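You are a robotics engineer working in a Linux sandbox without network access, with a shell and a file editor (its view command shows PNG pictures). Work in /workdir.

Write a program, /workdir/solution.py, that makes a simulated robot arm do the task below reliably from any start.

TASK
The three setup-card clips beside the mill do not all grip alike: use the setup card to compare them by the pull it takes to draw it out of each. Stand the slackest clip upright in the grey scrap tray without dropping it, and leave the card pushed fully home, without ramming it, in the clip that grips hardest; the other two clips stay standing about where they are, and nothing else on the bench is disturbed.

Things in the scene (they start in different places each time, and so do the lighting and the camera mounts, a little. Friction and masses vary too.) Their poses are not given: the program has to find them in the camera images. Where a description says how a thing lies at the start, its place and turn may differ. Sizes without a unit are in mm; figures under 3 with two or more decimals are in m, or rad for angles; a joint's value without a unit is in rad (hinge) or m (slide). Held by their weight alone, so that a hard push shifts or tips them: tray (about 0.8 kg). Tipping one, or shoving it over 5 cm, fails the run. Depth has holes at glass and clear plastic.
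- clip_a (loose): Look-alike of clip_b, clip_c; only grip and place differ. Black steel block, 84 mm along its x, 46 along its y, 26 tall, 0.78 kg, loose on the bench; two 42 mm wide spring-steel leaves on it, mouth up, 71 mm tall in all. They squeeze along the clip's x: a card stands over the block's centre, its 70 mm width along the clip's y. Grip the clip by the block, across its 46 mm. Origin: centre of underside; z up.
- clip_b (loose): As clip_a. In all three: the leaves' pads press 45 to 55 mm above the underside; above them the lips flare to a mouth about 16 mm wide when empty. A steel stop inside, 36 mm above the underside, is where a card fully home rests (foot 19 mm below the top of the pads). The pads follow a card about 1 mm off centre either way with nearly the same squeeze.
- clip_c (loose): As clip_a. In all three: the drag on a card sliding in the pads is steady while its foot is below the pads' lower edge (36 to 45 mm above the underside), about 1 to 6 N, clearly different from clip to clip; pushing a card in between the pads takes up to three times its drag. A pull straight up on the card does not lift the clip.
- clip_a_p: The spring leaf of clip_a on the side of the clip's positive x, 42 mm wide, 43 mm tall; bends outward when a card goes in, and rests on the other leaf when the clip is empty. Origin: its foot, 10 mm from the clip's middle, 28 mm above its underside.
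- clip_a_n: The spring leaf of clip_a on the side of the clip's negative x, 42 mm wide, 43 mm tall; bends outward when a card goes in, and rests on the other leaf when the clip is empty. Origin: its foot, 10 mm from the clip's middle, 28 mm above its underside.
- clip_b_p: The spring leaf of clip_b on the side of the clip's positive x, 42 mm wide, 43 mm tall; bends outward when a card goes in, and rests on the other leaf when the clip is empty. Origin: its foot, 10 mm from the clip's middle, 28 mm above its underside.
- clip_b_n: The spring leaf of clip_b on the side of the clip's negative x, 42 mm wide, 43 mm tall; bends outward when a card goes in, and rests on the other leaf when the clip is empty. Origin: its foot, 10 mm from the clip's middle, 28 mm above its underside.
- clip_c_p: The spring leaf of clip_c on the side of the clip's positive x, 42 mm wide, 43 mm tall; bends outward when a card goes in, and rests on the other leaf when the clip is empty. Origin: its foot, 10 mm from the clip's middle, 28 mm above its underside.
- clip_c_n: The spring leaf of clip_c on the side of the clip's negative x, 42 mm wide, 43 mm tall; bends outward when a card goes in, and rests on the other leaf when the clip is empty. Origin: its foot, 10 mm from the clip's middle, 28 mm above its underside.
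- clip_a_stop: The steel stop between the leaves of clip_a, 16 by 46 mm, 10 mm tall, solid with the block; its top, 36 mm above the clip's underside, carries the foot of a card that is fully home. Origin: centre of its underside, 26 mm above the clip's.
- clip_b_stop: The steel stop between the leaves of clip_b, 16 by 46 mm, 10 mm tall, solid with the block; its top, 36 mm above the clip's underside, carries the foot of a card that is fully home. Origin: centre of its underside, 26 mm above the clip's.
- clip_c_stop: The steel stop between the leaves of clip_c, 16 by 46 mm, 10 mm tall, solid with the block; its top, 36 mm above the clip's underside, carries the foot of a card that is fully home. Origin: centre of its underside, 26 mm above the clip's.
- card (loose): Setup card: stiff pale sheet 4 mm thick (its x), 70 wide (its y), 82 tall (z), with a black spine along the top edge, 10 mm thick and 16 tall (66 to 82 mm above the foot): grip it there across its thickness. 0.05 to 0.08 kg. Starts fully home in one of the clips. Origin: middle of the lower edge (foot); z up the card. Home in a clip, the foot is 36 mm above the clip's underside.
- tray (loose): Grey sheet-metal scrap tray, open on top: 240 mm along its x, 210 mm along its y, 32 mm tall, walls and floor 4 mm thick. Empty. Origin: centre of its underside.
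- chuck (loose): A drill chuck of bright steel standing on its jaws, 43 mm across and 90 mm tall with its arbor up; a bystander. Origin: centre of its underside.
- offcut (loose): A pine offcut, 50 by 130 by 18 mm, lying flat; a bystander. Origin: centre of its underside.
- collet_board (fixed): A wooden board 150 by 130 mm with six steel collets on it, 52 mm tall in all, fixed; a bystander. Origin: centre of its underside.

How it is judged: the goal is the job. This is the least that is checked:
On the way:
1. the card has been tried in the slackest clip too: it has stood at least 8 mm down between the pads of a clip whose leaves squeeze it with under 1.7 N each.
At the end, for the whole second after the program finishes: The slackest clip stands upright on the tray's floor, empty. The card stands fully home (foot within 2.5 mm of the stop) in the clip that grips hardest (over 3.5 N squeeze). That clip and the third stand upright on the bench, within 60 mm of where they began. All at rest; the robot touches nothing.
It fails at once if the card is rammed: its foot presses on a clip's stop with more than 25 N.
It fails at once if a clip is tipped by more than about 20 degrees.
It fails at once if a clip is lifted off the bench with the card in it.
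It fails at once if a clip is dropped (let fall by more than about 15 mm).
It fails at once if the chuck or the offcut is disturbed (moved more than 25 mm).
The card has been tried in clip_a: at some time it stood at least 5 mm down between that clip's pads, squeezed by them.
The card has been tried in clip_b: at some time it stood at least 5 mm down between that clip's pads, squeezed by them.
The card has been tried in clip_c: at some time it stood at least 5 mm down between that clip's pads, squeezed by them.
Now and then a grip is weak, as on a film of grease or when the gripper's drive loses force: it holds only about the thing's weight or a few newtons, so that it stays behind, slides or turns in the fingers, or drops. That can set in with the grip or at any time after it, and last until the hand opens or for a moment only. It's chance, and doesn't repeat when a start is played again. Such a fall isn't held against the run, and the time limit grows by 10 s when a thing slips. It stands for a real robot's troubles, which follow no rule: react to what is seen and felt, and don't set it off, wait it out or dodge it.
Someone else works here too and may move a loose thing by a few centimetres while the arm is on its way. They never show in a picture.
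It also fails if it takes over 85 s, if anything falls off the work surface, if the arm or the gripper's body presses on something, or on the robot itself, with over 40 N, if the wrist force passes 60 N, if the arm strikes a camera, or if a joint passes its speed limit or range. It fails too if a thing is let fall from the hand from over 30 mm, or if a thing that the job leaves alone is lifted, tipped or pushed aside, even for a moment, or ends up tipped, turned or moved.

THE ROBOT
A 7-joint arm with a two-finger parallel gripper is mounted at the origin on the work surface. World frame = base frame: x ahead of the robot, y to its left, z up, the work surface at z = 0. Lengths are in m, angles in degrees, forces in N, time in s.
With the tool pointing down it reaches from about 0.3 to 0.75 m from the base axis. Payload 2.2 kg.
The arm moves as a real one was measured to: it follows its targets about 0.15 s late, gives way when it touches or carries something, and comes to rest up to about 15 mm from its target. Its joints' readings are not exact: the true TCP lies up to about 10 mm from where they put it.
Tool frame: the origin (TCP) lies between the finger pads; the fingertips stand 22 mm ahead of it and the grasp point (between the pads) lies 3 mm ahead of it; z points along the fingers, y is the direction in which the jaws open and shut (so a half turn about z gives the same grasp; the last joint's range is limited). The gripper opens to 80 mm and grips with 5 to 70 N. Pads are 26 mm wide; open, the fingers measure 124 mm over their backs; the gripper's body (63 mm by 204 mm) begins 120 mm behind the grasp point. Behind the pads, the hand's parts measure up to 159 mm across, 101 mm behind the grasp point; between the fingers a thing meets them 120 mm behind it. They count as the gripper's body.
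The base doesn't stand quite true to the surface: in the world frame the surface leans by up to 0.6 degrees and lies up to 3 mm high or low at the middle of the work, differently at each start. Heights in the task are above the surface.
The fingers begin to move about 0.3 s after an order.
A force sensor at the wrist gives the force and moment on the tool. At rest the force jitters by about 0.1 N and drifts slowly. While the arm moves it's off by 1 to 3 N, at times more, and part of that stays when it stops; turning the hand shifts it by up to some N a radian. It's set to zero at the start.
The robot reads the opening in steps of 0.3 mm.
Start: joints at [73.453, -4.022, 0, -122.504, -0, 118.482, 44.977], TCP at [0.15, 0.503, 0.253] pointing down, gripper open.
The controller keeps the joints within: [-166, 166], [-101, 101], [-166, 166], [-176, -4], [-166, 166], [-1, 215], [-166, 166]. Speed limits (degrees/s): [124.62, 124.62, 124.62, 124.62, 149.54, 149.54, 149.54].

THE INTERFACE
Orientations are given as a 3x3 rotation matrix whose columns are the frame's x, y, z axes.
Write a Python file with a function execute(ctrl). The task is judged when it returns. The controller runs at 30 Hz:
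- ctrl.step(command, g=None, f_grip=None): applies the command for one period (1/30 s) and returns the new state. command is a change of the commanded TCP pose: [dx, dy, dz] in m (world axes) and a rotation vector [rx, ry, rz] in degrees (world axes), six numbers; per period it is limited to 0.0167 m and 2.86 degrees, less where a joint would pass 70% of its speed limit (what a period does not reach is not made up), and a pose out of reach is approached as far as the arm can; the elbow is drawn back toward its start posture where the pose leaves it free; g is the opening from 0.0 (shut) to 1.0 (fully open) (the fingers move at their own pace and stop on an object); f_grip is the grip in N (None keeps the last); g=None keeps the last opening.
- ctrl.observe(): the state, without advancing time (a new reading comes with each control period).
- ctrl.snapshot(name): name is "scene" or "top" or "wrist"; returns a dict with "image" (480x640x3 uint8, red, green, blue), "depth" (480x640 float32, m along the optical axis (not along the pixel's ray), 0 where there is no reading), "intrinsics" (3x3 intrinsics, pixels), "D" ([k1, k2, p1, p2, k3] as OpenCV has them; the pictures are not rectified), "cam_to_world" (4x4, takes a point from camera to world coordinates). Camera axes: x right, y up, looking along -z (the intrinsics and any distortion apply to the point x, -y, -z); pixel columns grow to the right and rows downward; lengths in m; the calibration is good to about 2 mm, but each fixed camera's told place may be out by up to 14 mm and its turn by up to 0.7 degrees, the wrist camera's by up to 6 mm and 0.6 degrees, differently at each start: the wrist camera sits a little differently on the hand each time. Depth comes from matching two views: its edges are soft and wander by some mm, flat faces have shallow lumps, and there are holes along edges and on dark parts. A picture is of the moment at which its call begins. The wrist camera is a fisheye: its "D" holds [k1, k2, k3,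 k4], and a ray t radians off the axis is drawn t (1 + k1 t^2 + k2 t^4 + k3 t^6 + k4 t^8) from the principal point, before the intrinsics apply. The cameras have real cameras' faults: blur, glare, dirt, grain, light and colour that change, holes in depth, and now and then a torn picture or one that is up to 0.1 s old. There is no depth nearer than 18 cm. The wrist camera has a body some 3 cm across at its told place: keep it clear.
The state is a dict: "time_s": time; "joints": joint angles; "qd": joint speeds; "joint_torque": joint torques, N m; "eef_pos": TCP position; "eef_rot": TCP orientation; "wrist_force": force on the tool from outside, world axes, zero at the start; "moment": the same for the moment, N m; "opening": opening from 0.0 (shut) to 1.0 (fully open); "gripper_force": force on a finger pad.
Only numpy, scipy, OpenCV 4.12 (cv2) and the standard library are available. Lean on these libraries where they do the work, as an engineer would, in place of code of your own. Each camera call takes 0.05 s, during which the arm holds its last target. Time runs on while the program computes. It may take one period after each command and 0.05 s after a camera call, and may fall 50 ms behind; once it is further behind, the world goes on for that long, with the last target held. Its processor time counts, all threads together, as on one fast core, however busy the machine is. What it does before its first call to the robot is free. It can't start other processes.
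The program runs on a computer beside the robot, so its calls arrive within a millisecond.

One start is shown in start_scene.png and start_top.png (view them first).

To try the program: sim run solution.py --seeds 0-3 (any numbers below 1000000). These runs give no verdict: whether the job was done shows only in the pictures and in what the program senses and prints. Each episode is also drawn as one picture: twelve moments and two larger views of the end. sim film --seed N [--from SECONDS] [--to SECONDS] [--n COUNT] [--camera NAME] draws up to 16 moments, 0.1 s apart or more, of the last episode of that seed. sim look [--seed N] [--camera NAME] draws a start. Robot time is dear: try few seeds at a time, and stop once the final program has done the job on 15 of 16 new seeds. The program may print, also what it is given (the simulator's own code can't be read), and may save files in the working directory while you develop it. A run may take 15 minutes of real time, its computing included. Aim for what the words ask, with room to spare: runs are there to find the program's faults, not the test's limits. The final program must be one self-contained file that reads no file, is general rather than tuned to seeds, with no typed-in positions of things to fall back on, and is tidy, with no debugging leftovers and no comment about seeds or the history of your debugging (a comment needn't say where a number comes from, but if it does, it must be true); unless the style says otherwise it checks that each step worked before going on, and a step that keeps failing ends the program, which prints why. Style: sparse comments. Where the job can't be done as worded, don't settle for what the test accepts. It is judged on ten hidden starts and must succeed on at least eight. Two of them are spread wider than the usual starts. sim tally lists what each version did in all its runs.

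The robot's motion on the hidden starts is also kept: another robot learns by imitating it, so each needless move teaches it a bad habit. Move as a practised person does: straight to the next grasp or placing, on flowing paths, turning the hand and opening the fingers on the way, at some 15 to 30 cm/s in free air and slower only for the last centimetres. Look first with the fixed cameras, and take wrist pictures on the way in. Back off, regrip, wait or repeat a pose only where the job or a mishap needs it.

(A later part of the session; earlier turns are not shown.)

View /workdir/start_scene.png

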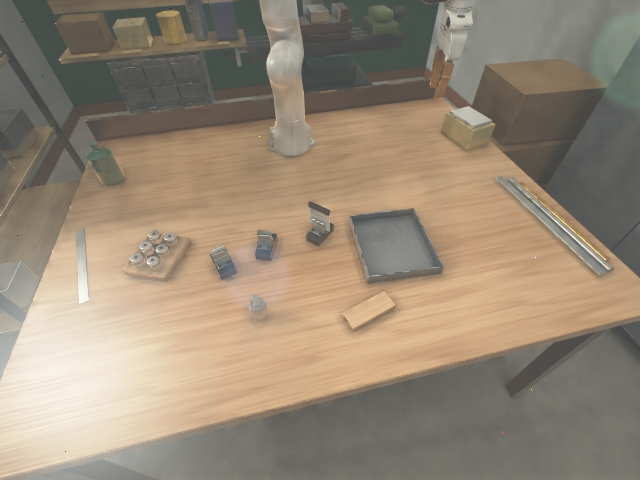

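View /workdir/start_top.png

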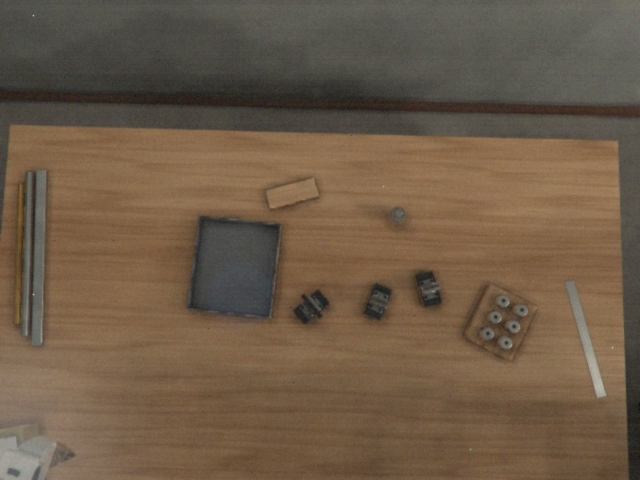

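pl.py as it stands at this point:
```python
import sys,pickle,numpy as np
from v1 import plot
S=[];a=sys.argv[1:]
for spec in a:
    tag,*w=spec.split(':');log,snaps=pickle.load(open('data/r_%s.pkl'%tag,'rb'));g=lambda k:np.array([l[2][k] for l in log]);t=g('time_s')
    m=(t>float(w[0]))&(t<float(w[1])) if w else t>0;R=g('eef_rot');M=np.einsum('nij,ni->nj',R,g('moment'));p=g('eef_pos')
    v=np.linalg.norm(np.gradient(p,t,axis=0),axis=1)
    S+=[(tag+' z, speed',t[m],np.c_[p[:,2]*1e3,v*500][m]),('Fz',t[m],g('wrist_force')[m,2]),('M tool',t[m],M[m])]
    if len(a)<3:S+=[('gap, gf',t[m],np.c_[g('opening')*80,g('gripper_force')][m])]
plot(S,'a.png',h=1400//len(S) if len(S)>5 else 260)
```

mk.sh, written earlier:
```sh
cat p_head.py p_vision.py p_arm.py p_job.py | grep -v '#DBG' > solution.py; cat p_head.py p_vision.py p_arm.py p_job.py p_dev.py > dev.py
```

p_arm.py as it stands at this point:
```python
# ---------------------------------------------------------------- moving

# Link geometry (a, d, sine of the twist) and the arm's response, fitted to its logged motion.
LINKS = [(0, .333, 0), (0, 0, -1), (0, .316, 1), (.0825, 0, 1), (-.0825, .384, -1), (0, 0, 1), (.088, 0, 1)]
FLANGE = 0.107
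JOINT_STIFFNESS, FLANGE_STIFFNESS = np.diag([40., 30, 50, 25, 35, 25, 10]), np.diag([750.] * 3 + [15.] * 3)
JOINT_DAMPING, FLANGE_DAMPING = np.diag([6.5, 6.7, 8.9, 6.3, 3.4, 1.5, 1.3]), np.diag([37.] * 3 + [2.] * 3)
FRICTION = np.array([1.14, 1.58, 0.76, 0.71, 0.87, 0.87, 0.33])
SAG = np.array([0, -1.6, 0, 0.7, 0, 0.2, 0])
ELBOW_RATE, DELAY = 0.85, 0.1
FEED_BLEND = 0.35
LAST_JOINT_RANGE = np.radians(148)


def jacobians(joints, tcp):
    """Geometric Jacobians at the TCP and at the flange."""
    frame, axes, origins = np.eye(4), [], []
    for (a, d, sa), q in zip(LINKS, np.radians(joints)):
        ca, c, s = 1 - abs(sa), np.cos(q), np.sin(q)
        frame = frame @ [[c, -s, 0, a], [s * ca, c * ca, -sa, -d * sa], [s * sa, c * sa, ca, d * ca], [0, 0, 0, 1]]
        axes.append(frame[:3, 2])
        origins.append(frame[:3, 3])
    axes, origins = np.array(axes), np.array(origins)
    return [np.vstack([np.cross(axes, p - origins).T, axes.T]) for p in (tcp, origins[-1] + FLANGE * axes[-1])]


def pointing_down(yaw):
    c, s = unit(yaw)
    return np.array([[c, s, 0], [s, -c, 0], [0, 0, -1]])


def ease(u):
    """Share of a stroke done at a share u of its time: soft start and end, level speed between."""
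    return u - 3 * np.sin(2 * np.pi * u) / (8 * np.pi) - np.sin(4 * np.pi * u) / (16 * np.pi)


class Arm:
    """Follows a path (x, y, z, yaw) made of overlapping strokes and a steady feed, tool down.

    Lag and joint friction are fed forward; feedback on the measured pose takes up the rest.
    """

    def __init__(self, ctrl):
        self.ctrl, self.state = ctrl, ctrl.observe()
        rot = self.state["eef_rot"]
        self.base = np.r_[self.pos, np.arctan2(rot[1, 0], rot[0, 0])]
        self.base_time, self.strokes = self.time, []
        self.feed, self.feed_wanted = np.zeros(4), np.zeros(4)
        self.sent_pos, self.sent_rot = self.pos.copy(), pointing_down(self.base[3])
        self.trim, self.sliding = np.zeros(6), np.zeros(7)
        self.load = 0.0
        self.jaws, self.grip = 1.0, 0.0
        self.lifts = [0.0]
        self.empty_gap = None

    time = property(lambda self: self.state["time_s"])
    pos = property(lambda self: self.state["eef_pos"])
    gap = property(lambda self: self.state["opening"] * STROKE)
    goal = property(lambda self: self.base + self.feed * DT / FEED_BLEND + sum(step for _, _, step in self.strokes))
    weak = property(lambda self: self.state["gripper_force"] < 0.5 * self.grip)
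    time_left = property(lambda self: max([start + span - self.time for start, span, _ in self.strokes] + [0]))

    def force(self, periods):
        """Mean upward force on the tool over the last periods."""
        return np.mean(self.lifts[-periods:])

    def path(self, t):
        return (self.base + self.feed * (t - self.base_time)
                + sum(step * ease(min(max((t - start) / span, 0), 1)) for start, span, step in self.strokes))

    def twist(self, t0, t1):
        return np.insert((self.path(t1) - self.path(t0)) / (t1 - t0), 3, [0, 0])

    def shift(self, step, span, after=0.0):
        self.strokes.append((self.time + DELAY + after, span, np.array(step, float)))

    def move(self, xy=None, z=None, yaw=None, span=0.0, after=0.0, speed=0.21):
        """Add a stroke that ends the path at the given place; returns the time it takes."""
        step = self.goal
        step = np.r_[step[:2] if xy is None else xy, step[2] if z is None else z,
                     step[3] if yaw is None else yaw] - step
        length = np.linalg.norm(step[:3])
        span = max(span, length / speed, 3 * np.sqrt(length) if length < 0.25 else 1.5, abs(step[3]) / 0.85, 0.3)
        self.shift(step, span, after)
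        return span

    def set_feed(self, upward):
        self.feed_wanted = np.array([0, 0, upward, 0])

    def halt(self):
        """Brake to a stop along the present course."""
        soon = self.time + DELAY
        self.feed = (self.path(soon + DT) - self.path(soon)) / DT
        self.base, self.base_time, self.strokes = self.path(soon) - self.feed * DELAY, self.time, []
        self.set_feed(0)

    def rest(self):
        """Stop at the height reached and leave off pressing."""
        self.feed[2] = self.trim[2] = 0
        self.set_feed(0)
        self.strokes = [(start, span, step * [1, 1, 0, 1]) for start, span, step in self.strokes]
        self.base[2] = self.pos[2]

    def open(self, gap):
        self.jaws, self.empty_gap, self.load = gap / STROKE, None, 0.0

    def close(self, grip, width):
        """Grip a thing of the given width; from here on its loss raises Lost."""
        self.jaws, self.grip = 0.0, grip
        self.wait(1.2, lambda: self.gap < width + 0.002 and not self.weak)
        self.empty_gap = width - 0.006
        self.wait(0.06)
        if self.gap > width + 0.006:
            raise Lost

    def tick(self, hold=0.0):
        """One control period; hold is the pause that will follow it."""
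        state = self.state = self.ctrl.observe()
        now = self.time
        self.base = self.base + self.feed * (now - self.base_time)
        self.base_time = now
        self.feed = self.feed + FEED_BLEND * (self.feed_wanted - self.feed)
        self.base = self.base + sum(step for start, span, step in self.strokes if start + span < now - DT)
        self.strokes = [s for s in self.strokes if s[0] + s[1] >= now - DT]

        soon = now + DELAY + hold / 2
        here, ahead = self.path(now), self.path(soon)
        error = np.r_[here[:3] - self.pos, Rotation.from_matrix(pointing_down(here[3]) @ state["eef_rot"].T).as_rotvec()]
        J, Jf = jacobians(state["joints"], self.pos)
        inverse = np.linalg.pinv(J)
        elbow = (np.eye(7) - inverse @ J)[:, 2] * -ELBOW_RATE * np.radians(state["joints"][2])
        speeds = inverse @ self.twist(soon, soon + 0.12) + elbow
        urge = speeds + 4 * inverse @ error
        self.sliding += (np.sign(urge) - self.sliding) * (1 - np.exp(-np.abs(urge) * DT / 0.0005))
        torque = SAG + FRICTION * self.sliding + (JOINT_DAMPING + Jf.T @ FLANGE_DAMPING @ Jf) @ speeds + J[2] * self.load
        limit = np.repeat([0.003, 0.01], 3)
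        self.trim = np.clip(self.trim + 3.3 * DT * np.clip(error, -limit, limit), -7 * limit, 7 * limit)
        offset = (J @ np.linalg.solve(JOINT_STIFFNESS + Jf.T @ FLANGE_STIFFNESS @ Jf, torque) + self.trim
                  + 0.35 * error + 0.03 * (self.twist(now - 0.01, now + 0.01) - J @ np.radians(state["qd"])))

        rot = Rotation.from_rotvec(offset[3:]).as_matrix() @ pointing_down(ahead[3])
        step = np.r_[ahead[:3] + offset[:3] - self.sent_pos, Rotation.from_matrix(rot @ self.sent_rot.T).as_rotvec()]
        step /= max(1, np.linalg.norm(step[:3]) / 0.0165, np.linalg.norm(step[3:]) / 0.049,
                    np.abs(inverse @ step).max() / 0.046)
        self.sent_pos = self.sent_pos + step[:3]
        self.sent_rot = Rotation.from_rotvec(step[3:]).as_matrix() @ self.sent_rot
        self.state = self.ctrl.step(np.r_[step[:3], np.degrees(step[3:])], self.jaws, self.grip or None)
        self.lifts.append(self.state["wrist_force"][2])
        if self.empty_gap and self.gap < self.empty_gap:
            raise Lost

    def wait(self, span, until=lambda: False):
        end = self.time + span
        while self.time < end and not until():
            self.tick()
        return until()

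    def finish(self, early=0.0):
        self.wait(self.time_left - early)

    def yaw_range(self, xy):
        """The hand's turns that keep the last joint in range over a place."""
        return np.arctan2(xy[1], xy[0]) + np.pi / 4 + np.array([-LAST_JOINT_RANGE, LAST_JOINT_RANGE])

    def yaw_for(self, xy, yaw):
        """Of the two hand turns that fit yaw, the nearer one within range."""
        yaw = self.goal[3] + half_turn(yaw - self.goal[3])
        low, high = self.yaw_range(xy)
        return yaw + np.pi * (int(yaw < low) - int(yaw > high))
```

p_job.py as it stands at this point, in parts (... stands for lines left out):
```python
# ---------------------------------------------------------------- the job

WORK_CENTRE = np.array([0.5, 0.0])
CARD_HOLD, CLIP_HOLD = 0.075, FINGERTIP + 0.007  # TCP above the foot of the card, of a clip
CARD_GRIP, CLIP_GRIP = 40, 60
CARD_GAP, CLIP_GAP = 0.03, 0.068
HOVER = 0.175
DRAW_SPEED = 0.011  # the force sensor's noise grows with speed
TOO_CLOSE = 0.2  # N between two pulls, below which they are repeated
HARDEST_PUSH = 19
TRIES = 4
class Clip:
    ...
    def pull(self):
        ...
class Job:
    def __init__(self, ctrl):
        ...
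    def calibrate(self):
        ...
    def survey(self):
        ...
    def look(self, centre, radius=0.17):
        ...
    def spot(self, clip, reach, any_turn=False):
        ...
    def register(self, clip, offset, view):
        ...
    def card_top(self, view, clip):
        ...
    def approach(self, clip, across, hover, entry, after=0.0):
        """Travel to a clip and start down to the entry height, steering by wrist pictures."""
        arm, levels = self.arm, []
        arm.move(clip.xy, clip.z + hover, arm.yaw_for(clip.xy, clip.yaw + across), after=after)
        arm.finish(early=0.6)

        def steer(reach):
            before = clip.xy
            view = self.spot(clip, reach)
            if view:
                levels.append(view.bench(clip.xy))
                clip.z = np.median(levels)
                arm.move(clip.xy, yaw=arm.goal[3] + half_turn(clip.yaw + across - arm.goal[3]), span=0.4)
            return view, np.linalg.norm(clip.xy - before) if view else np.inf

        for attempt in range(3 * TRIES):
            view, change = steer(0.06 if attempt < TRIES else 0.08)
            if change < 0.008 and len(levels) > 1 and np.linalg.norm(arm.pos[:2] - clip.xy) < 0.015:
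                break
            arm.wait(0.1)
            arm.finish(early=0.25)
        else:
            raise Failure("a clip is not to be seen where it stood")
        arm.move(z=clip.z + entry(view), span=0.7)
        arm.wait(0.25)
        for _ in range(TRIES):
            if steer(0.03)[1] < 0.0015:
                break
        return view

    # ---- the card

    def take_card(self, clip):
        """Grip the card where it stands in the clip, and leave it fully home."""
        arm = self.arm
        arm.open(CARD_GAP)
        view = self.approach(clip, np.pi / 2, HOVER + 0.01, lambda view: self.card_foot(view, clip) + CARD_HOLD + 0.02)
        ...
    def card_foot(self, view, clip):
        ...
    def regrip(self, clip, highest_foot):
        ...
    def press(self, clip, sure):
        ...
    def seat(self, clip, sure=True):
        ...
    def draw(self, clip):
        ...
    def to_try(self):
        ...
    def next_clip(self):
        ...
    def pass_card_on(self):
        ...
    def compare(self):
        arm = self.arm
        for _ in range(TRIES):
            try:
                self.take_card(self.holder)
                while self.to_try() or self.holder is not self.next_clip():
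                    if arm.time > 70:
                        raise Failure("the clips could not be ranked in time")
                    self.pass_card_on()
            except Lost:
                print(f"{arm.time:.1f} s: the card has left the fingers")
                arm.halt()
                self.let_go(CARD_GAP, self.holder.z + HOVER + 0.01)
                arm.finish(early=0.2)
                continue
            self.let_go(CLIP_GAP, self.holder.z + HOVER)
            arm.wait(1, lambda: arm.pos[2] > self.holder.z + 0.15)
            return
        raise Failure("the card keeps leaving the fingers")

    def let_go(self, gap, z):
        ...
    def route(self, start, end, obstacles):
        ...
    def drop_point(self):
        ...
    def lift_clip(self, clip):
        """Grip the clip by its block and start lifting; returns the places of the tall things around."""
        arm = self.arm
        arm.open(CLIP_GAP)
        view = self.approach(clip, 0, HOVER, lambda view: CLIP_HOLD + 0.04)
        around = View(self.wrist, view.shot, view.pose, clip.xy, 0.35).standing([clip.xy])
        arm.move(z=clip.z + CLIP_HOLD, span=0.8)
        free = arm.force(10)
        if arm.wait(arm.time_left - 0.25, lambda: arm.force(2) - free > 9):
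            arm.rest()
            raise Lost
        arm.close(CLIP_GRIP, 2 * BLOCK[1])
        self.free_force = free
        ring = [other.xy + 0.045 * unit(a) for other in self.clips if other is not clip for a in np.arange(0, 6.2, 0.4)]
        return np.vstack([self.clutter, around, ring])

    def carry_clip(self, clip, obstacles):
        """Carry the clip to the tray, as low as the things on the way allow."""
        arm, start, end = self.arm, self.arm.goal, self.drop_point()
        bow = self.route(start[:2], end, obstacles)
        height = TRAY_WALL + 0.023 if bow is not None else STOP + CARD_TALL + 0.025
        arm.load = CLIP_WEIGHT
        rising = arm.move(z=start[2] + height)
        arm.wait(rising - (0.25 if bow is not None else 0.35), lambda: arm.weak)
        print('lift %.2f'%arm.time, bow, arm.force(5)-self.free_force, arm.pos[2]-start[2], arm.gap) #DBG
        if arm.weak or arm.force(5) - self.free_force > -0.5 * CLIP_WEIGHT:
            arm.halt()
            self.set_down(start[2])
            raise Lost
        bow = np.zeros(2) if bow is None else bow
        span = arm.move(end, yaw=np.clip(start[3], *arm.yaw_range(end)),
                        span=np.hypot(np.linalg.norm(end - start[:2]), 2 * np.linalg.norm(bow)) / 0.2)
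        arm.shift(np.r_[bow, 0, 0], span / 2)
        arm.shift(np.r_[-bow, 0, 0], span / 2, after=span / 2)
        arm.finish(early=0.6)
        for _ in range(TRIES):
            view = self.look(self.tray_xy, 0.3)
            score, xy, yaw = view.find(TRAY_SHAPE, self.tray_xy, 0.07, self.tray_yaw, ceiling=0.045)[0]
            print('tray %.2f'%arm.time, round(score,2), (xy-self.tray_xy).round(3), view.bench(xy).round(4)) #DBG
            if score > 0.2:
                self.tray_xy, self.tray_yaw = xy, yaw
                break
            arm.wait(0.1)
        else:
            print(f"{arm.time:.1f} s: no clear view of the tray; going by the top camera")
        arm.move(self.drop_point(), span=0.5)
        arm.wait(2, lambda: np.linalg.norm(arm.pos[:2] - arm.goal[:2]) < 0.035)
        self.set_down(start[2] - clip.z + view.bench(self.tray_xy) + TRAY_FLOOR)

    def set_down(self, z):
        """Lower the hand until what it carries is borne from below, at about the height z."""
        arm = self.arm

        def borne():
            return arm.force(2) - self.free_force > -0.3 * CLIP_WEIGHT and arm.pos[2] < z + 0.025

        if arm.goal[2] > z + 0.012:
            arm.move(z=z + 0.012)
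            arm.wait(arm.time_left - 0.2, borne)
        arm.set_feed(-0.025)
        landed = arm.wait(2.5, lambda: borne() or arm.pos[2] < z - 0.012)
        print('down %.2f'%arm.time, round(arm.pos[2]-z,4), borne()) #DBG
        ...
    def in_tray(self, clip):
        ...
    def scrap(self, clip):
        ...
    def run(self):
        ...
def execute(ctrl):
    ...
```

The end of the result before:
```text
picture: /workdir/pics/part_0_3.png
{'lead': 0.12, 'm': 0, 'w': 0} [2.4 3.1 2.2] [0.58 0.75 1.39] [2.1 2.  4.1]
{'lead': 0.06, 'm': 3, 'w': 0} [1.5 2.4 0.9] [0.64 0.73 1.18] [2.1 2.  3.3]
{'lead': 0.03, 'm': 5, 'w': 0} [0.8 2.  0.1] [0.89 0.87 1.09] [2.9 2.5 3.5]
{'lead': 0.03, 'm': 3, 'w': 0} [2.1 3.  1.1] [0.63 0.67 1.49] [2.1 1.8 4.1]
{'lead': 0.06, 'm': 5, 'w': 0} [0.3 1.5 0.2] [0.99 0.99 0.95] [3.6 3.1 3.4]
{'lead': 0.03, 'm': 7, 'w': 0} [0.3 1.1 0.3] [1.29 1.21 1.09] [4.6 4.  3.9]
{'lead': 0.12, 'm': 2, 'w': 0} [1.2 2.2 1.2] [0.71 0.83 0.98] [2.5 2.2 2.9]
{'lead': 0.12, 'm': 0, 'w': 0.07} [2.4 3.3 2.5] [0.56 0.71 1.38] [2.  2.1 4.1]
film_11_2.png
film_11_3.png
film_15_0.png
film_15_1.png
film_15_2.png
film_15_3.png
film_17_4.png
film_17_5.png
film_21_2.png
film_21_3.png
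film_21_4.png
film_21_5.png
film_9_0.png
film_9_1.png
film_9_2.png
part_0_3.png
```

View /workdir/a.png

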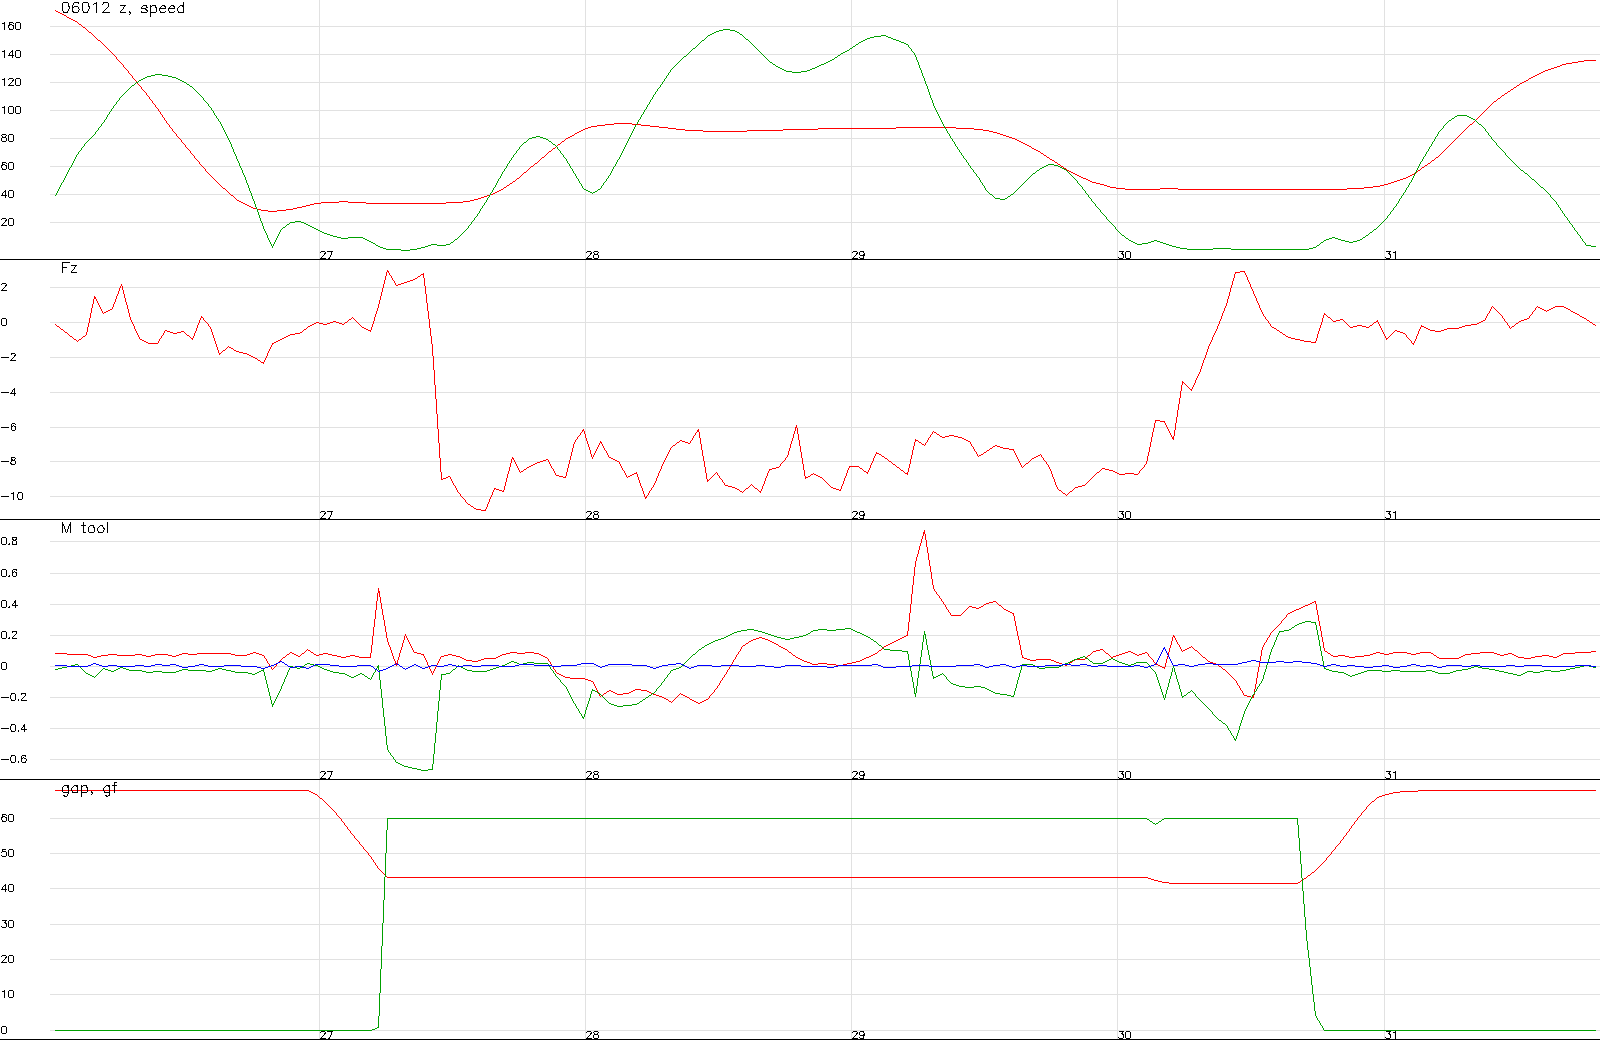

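```bash
cd /workdir; python3 - <<'E'
s=open('p_arm.py').read()
s=s.replace("""        torque = SAG + FRICTION * self.sliding + (JOINT_DAMPING + Jf.T @ FLANGE_DAMPING @ Jf) @ speeds + J[2] * self.load
""","""        effort = INERTIA * (self.twist(soon, soon + DT) - self.twist(soon - DT, soon))[:3] / DT + [0, 0, self.load]
        torque = (SAG + FRICTION * self.sliding + J[:3].T @ effort
                  + (JOINT_DAMPING + Jf.T @ FLANGE_DAMPING @ Jf) @ speeds)
""").replace("soon + 0.12","soon + 0.1").replace("ELBOW_RATE, DELAY = 0.85, 0.1","INERTIA, ELBOW_RATE, DELAY = np.array([2, 2, 4]), 0.85, 0.1")
open('p_arm.py','w').write(s)
s=open('p_job.py').read()
s=s.replace("FINGERTIP + 0.007","FINGERTIP + 0.008")
a=s.index("        arm.finish(early=0.6)\n\n        def steer");b=s.index("    # ---- the card")
s=s[:a]+'''        arm.finish(early=0.6)

        def steer(reach):
            before = clip.xy
            view = self.spot(clip, reach)
            if view is None:
                return None, np.inf
            levels.append(view.bench(clip.xy))
            clip.z = np.median(levels[-3:])
            arm.move(clip.xy, yaw=arm.goal[3] + half_turn(clip.yaw + across - arm.goal[3]), span=0.4)
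            return view, np.linalg.norm(clip.xy - before)

        for attempt in range(3 * TRIES):
            view, change = steer(0.06 if attempt < TRIES else 0.08)
            if change < 0.006 and arm.time_left < 0.55:
                break
            arm.wait(0.08)
            arm.finish(early=0.45)
        else:
            raise Failure("a clip is not to be seen where it stood")
        arm.move(z=clip.z + entry(view), span=0.8)
        arm.wait(0.3)
        for _ in range(TRIES):
            if steer(0.03)[1] < 0.0015 and len(levels) > 2:
                break
            arm.wait(0.06)
        return view

'''+s[b:]
s=s.replace("""        arm.move(z=clip.z + CLIP_HOLD, span=0.8)""","""        arm.move(z=clip.z + CLIP_HOLD, span=0.9)""")
s=s.replace("""                arm.halt()
                self.let_go(CARD_GAP""","""                arm.halt()
                self.holder = min(self.clips, key=lambda clip: np.linalg.norm(clip.xy - arm.pos[:2]))
                self.let_go(CARD_GAP""")
open('p_job.py','w').write(s)
E
sh mk.sh; sim run dev.py --seeds 6-13 > out.txt; grep -v 'spot\|drawn' out.txt
```

```text
seed 6: ran (33.57 s, 0.31 s of it while the program computed)
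  peaks (forces smoothed over 0.04 s; joint_speed as a share of its limit): {'wrist_N': 9.27, 'joint_speed': 0.56}
  printed:
    took 4.41 0.11874705215508455 0.07538959177431195 0.007596521739130434
    7.3 s: clip 1 holds the card with 1.10 N
    stop 11.66 -0.0003 5.0
    14.6 s: clip 2 holds the card with 0.49 N
    stop 18.93 0.0001 5.1
    21.8 s: clip 3 holds the card with 1.98 N
    stop 23.66 -0.0 5.9
    lift 28.43 [-0. -0.] -7.6307515726585855 0.028856567319597452 0.043241739130434775
    tray 29.46 0.34 [0.006 0.012] 0.011
    down 30.74 -0.0007 True
    Done. Pulls: 1.10 N, 0.49 N, 1.98 N
    log 59575 end 32.2
seed 7: ran (35.43 s, 0.27 s of it while the program computed)
  peaks (forces smoothed over 0.04 s; joint_speed as a share of its limit): {'wrist_N': 9.36, 'joint_speed': 0.51}
  printed:
    took 5.53 0.11836719049227122 0.07523078009433995 0.007596521739130434
    8.5 s: clip 3 holds the card with 0.80 N
    stop 12.49 0.0 5.1
    15.4 s: clip 2 holds the card with 2.26 N
    stop 19.27 -0.0004 4.4
    22.2 s: clip 1 holds the card with 0.36 N
    stop 26.16 0.0003 5.9
    lift 30.21 [-0. -0.] -9.394395076851144 0.02809415709934005 0.043241739130434775
    tray 31.21 0.42 [0.    0.006] 0.0094
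    down 32.62 -0.0004 True
    Done. Pulls: 0.36 N, 2.26 N, 0.80 N
    log 16132 end 34.1
seed 8: ran (35.22 s, 0.28 s of it while the program computed)
  peaks (forces smoothed over 0.04 s; joint_speed as a share of its limit): {'wrist_N': 9.83, 'joint_speed': 0.57}; upsets: ['clip_a was moved 16 mm at 3.6 s']
  printed:
    took 4.15 0.11843695160477323 0.07591666550275827 0.007596521739130434
    7.1 s: clip 2 holds the card with 1.01 N
    stop 10.63 -0.0001 6.8
    13.5 s: clip 1 holds the card with 1.75 N
    stop 17.42 -0.0005 3.2
    20.3 s: clip 3 holds the card with 0.51 N
    stop 24.28 0.0006 6.4
    lift 28.97 None -7.87888798563177 0.09877986661003398 0.043241739130434775
    tray 30.67 0.45 [-0.006 -0.006] 0.0046
    down 32.42 0.0007 True
    Done. Pulls: 1.75 N, 1.01 N, 0.51 N
    log 07484 end 33.9
seed 9: ran (35.13 s, 0.28 s of it while the program computed)
  peaks (forces smoothed over 0.04 s; joint_speed as a share of its limit): {'wrist_N': 9.24, 'joint_speed': 0.55}; upsets: ['clip_a was moved 22 mm at 10.3 s']
  printed:
    took 5.39 0.11849086066265604 0.07482055107432672 0.007596521739130434
    8.3 s: clip 3 holds the card with 0.98 N
    stop 12.18 0.0001 4.8
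    15.1 s: clip 2 holds the card with 1.94 N
    stop 18.88 -0.0001 3.6
    21.8 s: clip 1 holds the card with 0.18 N
    stop 25.76 -0.0005 4.4
    lift 29.96 [-0. -0.] -8.428738754966668 0.028601485101812124 0.043241739130434775
    tray 30.99 0.68 [0.006 0.006] 0.0051
    down 32.31 -0.0005 True
    Done. Pulls: 0.18 N, 1.94 N, 0.98 N
    log 88162 end 33.8
seed 10: ran (38.13 s, 0.26 s of it while the program computed)
  peaks (forces smoothed over 0.04 s; joint_speed as a share of its limit): {'wrist_N': 19.66, 'joint_speed': 0.53}
  printed:
    took 5.49 0.11809384514151522 0.07452036855247446 0.007596521739130434
    5.8 s: the grip on the card does not hold; gripping again
    stop 8.36 -0.0027 19.2
    11.3 s: clip 3 holds the card with 0.99 N
    stop 15.16 0.0015 5.4
    18.1 s: clip 1 holds the card with 1.81 N
    stop 21.77 -0.0001 3.6
    24.7 s: clip 2 holds the card with 0.37 N
    stop 28.73 0.0001 5.3
    lift 33.14 [-0. -0.] -8.638176092974632 0.0284865510137274 0.04265739130434782
    tray 34.08 0.44 [0. 0.] 0.0045
    down 35.33 0.0003 True
    Done. Pulls: 1.81 N, 0.37 N, 0.99 N
    log 67417 end 36.8
seed 11: ran (39.99 s, 0.26 s of it while the program computed)
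  peaks (forces smoothed over 0.04 s; joint_speed as a share of its limit): {'wrist_N': 9.66, 'joint_speed': 0.52}
  printed:
    took 4.09 0.1185784385469722 0.07599438679646858 0.007596521739130434
    7.1 s: clip 1 holds the card with 0.99 N
    stop 11.21 -0.0 4.9
    14.1 s: clip 3 holds the card with 2.06 N
    stop 18.81 0.0005 3.7
    21.7 s: clip 2 holds the card with 0.45 N
    stop 26.79 0.0003 5.0
    lift 32.41 None -8.558598151862514 0.09919562267494042 0.04236521739130435
    tray 35.61 0.7 [0.006 0.   ] -0.0026
    down 37.19 0.0026 True
    Done. Pulls: 0.99 N, 0.45 N, 2.06 N
    log 87501 end 38.6
seed 12: ran (35.08 s, 0.3 s of it while the program computed)
  peaks (forces smoothed over 0.04 s; joint_speed as a share of its limit): {'wrist_N': 9.17, 'joint_speed': 0.41}
  printed:
    took 5.38 0.11828663190119049 0.07481357057149221 0.007596521739130434
    8.2 s: clip 3 holds the card with 0.96 N
    stop 12.17 0.0003 5.1
    15.1 s: clip 1 holds the card with 2.00 N
    stop 18.77 -0.0003 4.9
    21.7 s: clip 2 holds the card with 0.39 N
    stop 25.45 -0.0002 6.1
    lift 29.75 [-0. -0.] -9.34195806025525 0.02807739365350046 0.043241739130434775
    tray 30.78 0.49 [0.006 0.006] 0.0077
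    down 32.23 -0.0004 True
    Done. Pulls: 2.00 N, 0.39 N, 0.96 N
    log 91834 end 33.7
seed 13: ran (37.63 s, 0.28 s of it while the program computed)
  peaks (forces smoothed over 0.04 s; joint_speed as a share of its limit): {'wrist_N': 9.43, 'joint_speed': 0.46}; upsets: ['clip_a was moved 32 mm at 2.8 s']
  printed:
    took 5.63 0.11801913462086731 0.0743994692788863 0.007596521739130434
    5.8 s: the grip on the card does not hold; gripping again
    9.8 s: clip 3 holds the card with 0.93 N
    stop 13.68 0.0002 5.1
    16.6 s: clip 1 holds the card with 2.06 N
    stop 20.53 0.0001 3.6
    23.4 s: clip 2 holds the card with 0.26 N
    stop 27.62 -0.0001 5.2
    lift 31.73 [-0. -0.] -9.918534789053439 0.028325969608525903 0.042073043478260866
    tray 33.40 0.76 [0.012 0.012] 0.0097
    down 34.82 -0.001 True
    Done. Pulls: 2.06 N, 0.26 N, 0.93 N
    log 79506 end 36.3
8 run
```

```bash
cd /workdir; python3 pl.py 67417:3:17 87501; grep -A32 'seed 11: ran' out.txt | grep spot; grep -c None out.txt; grep -c spot out.txt
```

View /workdir/a.png

```bash
cd /workdir; cat > ends.py <<'E'
import sys,cv2,glob,os,numpy as np
ims=[]
for s in sys.argv[1:]:
    f=max(glob.glob('pics/film_*_%s.png'%s),key=os.path.getmtime);im=cv2.imread(f)
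    a=np.hstack([cv2.resize(im[455:675,930:1200],(440,360),interpolation=cv2.INTER_CUBIC),im[700:1060,100:460]]);cv2.putText(a,s,(5,350),0,1,(0,255,255),2);ims.append(a)
if len(ims)%2:ims.append(ims[0]*0)
cv2.imwrite('b.png',np.vstack([np.hstack(ims[i:i+2]) for i in range(0,len(ims),2)]))
E
python3 ends.py 6 7 8 9 10 11 12 13
```

View /workdir/b.png

```text
      spot 2.58 s0.75 [21. -6.] (array([22.3, -7.1]), np.float64(2.7)) -2.6 [-21.  37.]
      spot 2.73 s0.72 [-3. -3.] (array([ 0.3, -0.2]), np.float64(-0.0)) -2.9 [-31.  23.]
      spot 3.08 s0.72 [-3.  0.] (array([-0.1,  0.2]), np.float64(0.4)) -3.3 [-3.  1.]
      spot 8.29 s0.90 [-3. -6.] (array([-2.2, -2.9]), np.float64(-2.3)) -0.9 [-75. -15.]
      spot 8.44 s0.86 [ 0. -3.] (array([-0.9, -1.4]), np.float64(-0.3)) -0.9 [-40.  -4.]
      spot 8.79 s0.70 [0. 0.] (array([ 0.2, -0.3]), np.float64(0.1)) -1.2 [-1.  0.]
      spot 16.27 s0.39 [-6.  0.] None -0.9 [28. 50.]
      spot 16.43 s0.70 [-3.  3.] (array([-1.5,  2.7]), np.float64(-3.6)) -1.1 [13. 22.]
      spot 16.77 s0.71 [0. 0.] (array([-0.6, -0.3]), np.float64(0.1)) -1.3 [2. 0.]
      spot 16.89 s0.70 [0. 0.] (array([-0.1,  0.1]), np.float64(-0.3)) -1.2 [1. 0.]
      spot 23.88 s0.90 [0. 0.] (array([ 1. , -0.1]), np.float64(-0.2)) -2.2 [-28. -49.]
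      spot 24.02 s0.85 [0. 0.] (array([-0.3, -0.5]), np.float64(0.0)) -1.9 [-13. -21.]
      spot 24.38 s0.72 [0. 0.] (array([-0.4,  0.3]), np.float64(0.2)) -1.5 [-1.  0.]
      spot 29.69 s0.64 [-6. -3.] (array([-1. ,  0.8]), np.float64(-0.5)) -0.3 [28. 49.]
      spot 29.84 s0.74 [-6. -3.] (array([-1., -1.]), np.float64(0.7)) -0.7 [14. 20.]
      spot 30.19 s0.76 [-6.  0.] (array([-1.2, -0.2]), np.float64(-0.1)) -1.4 [0. 2.]
      spot 38.52 s0.76 [-3. -3.] (array([ 1.8, -1.1]), np.float64(-0.1)) -0.4 [-2. -1.]
12
141
```

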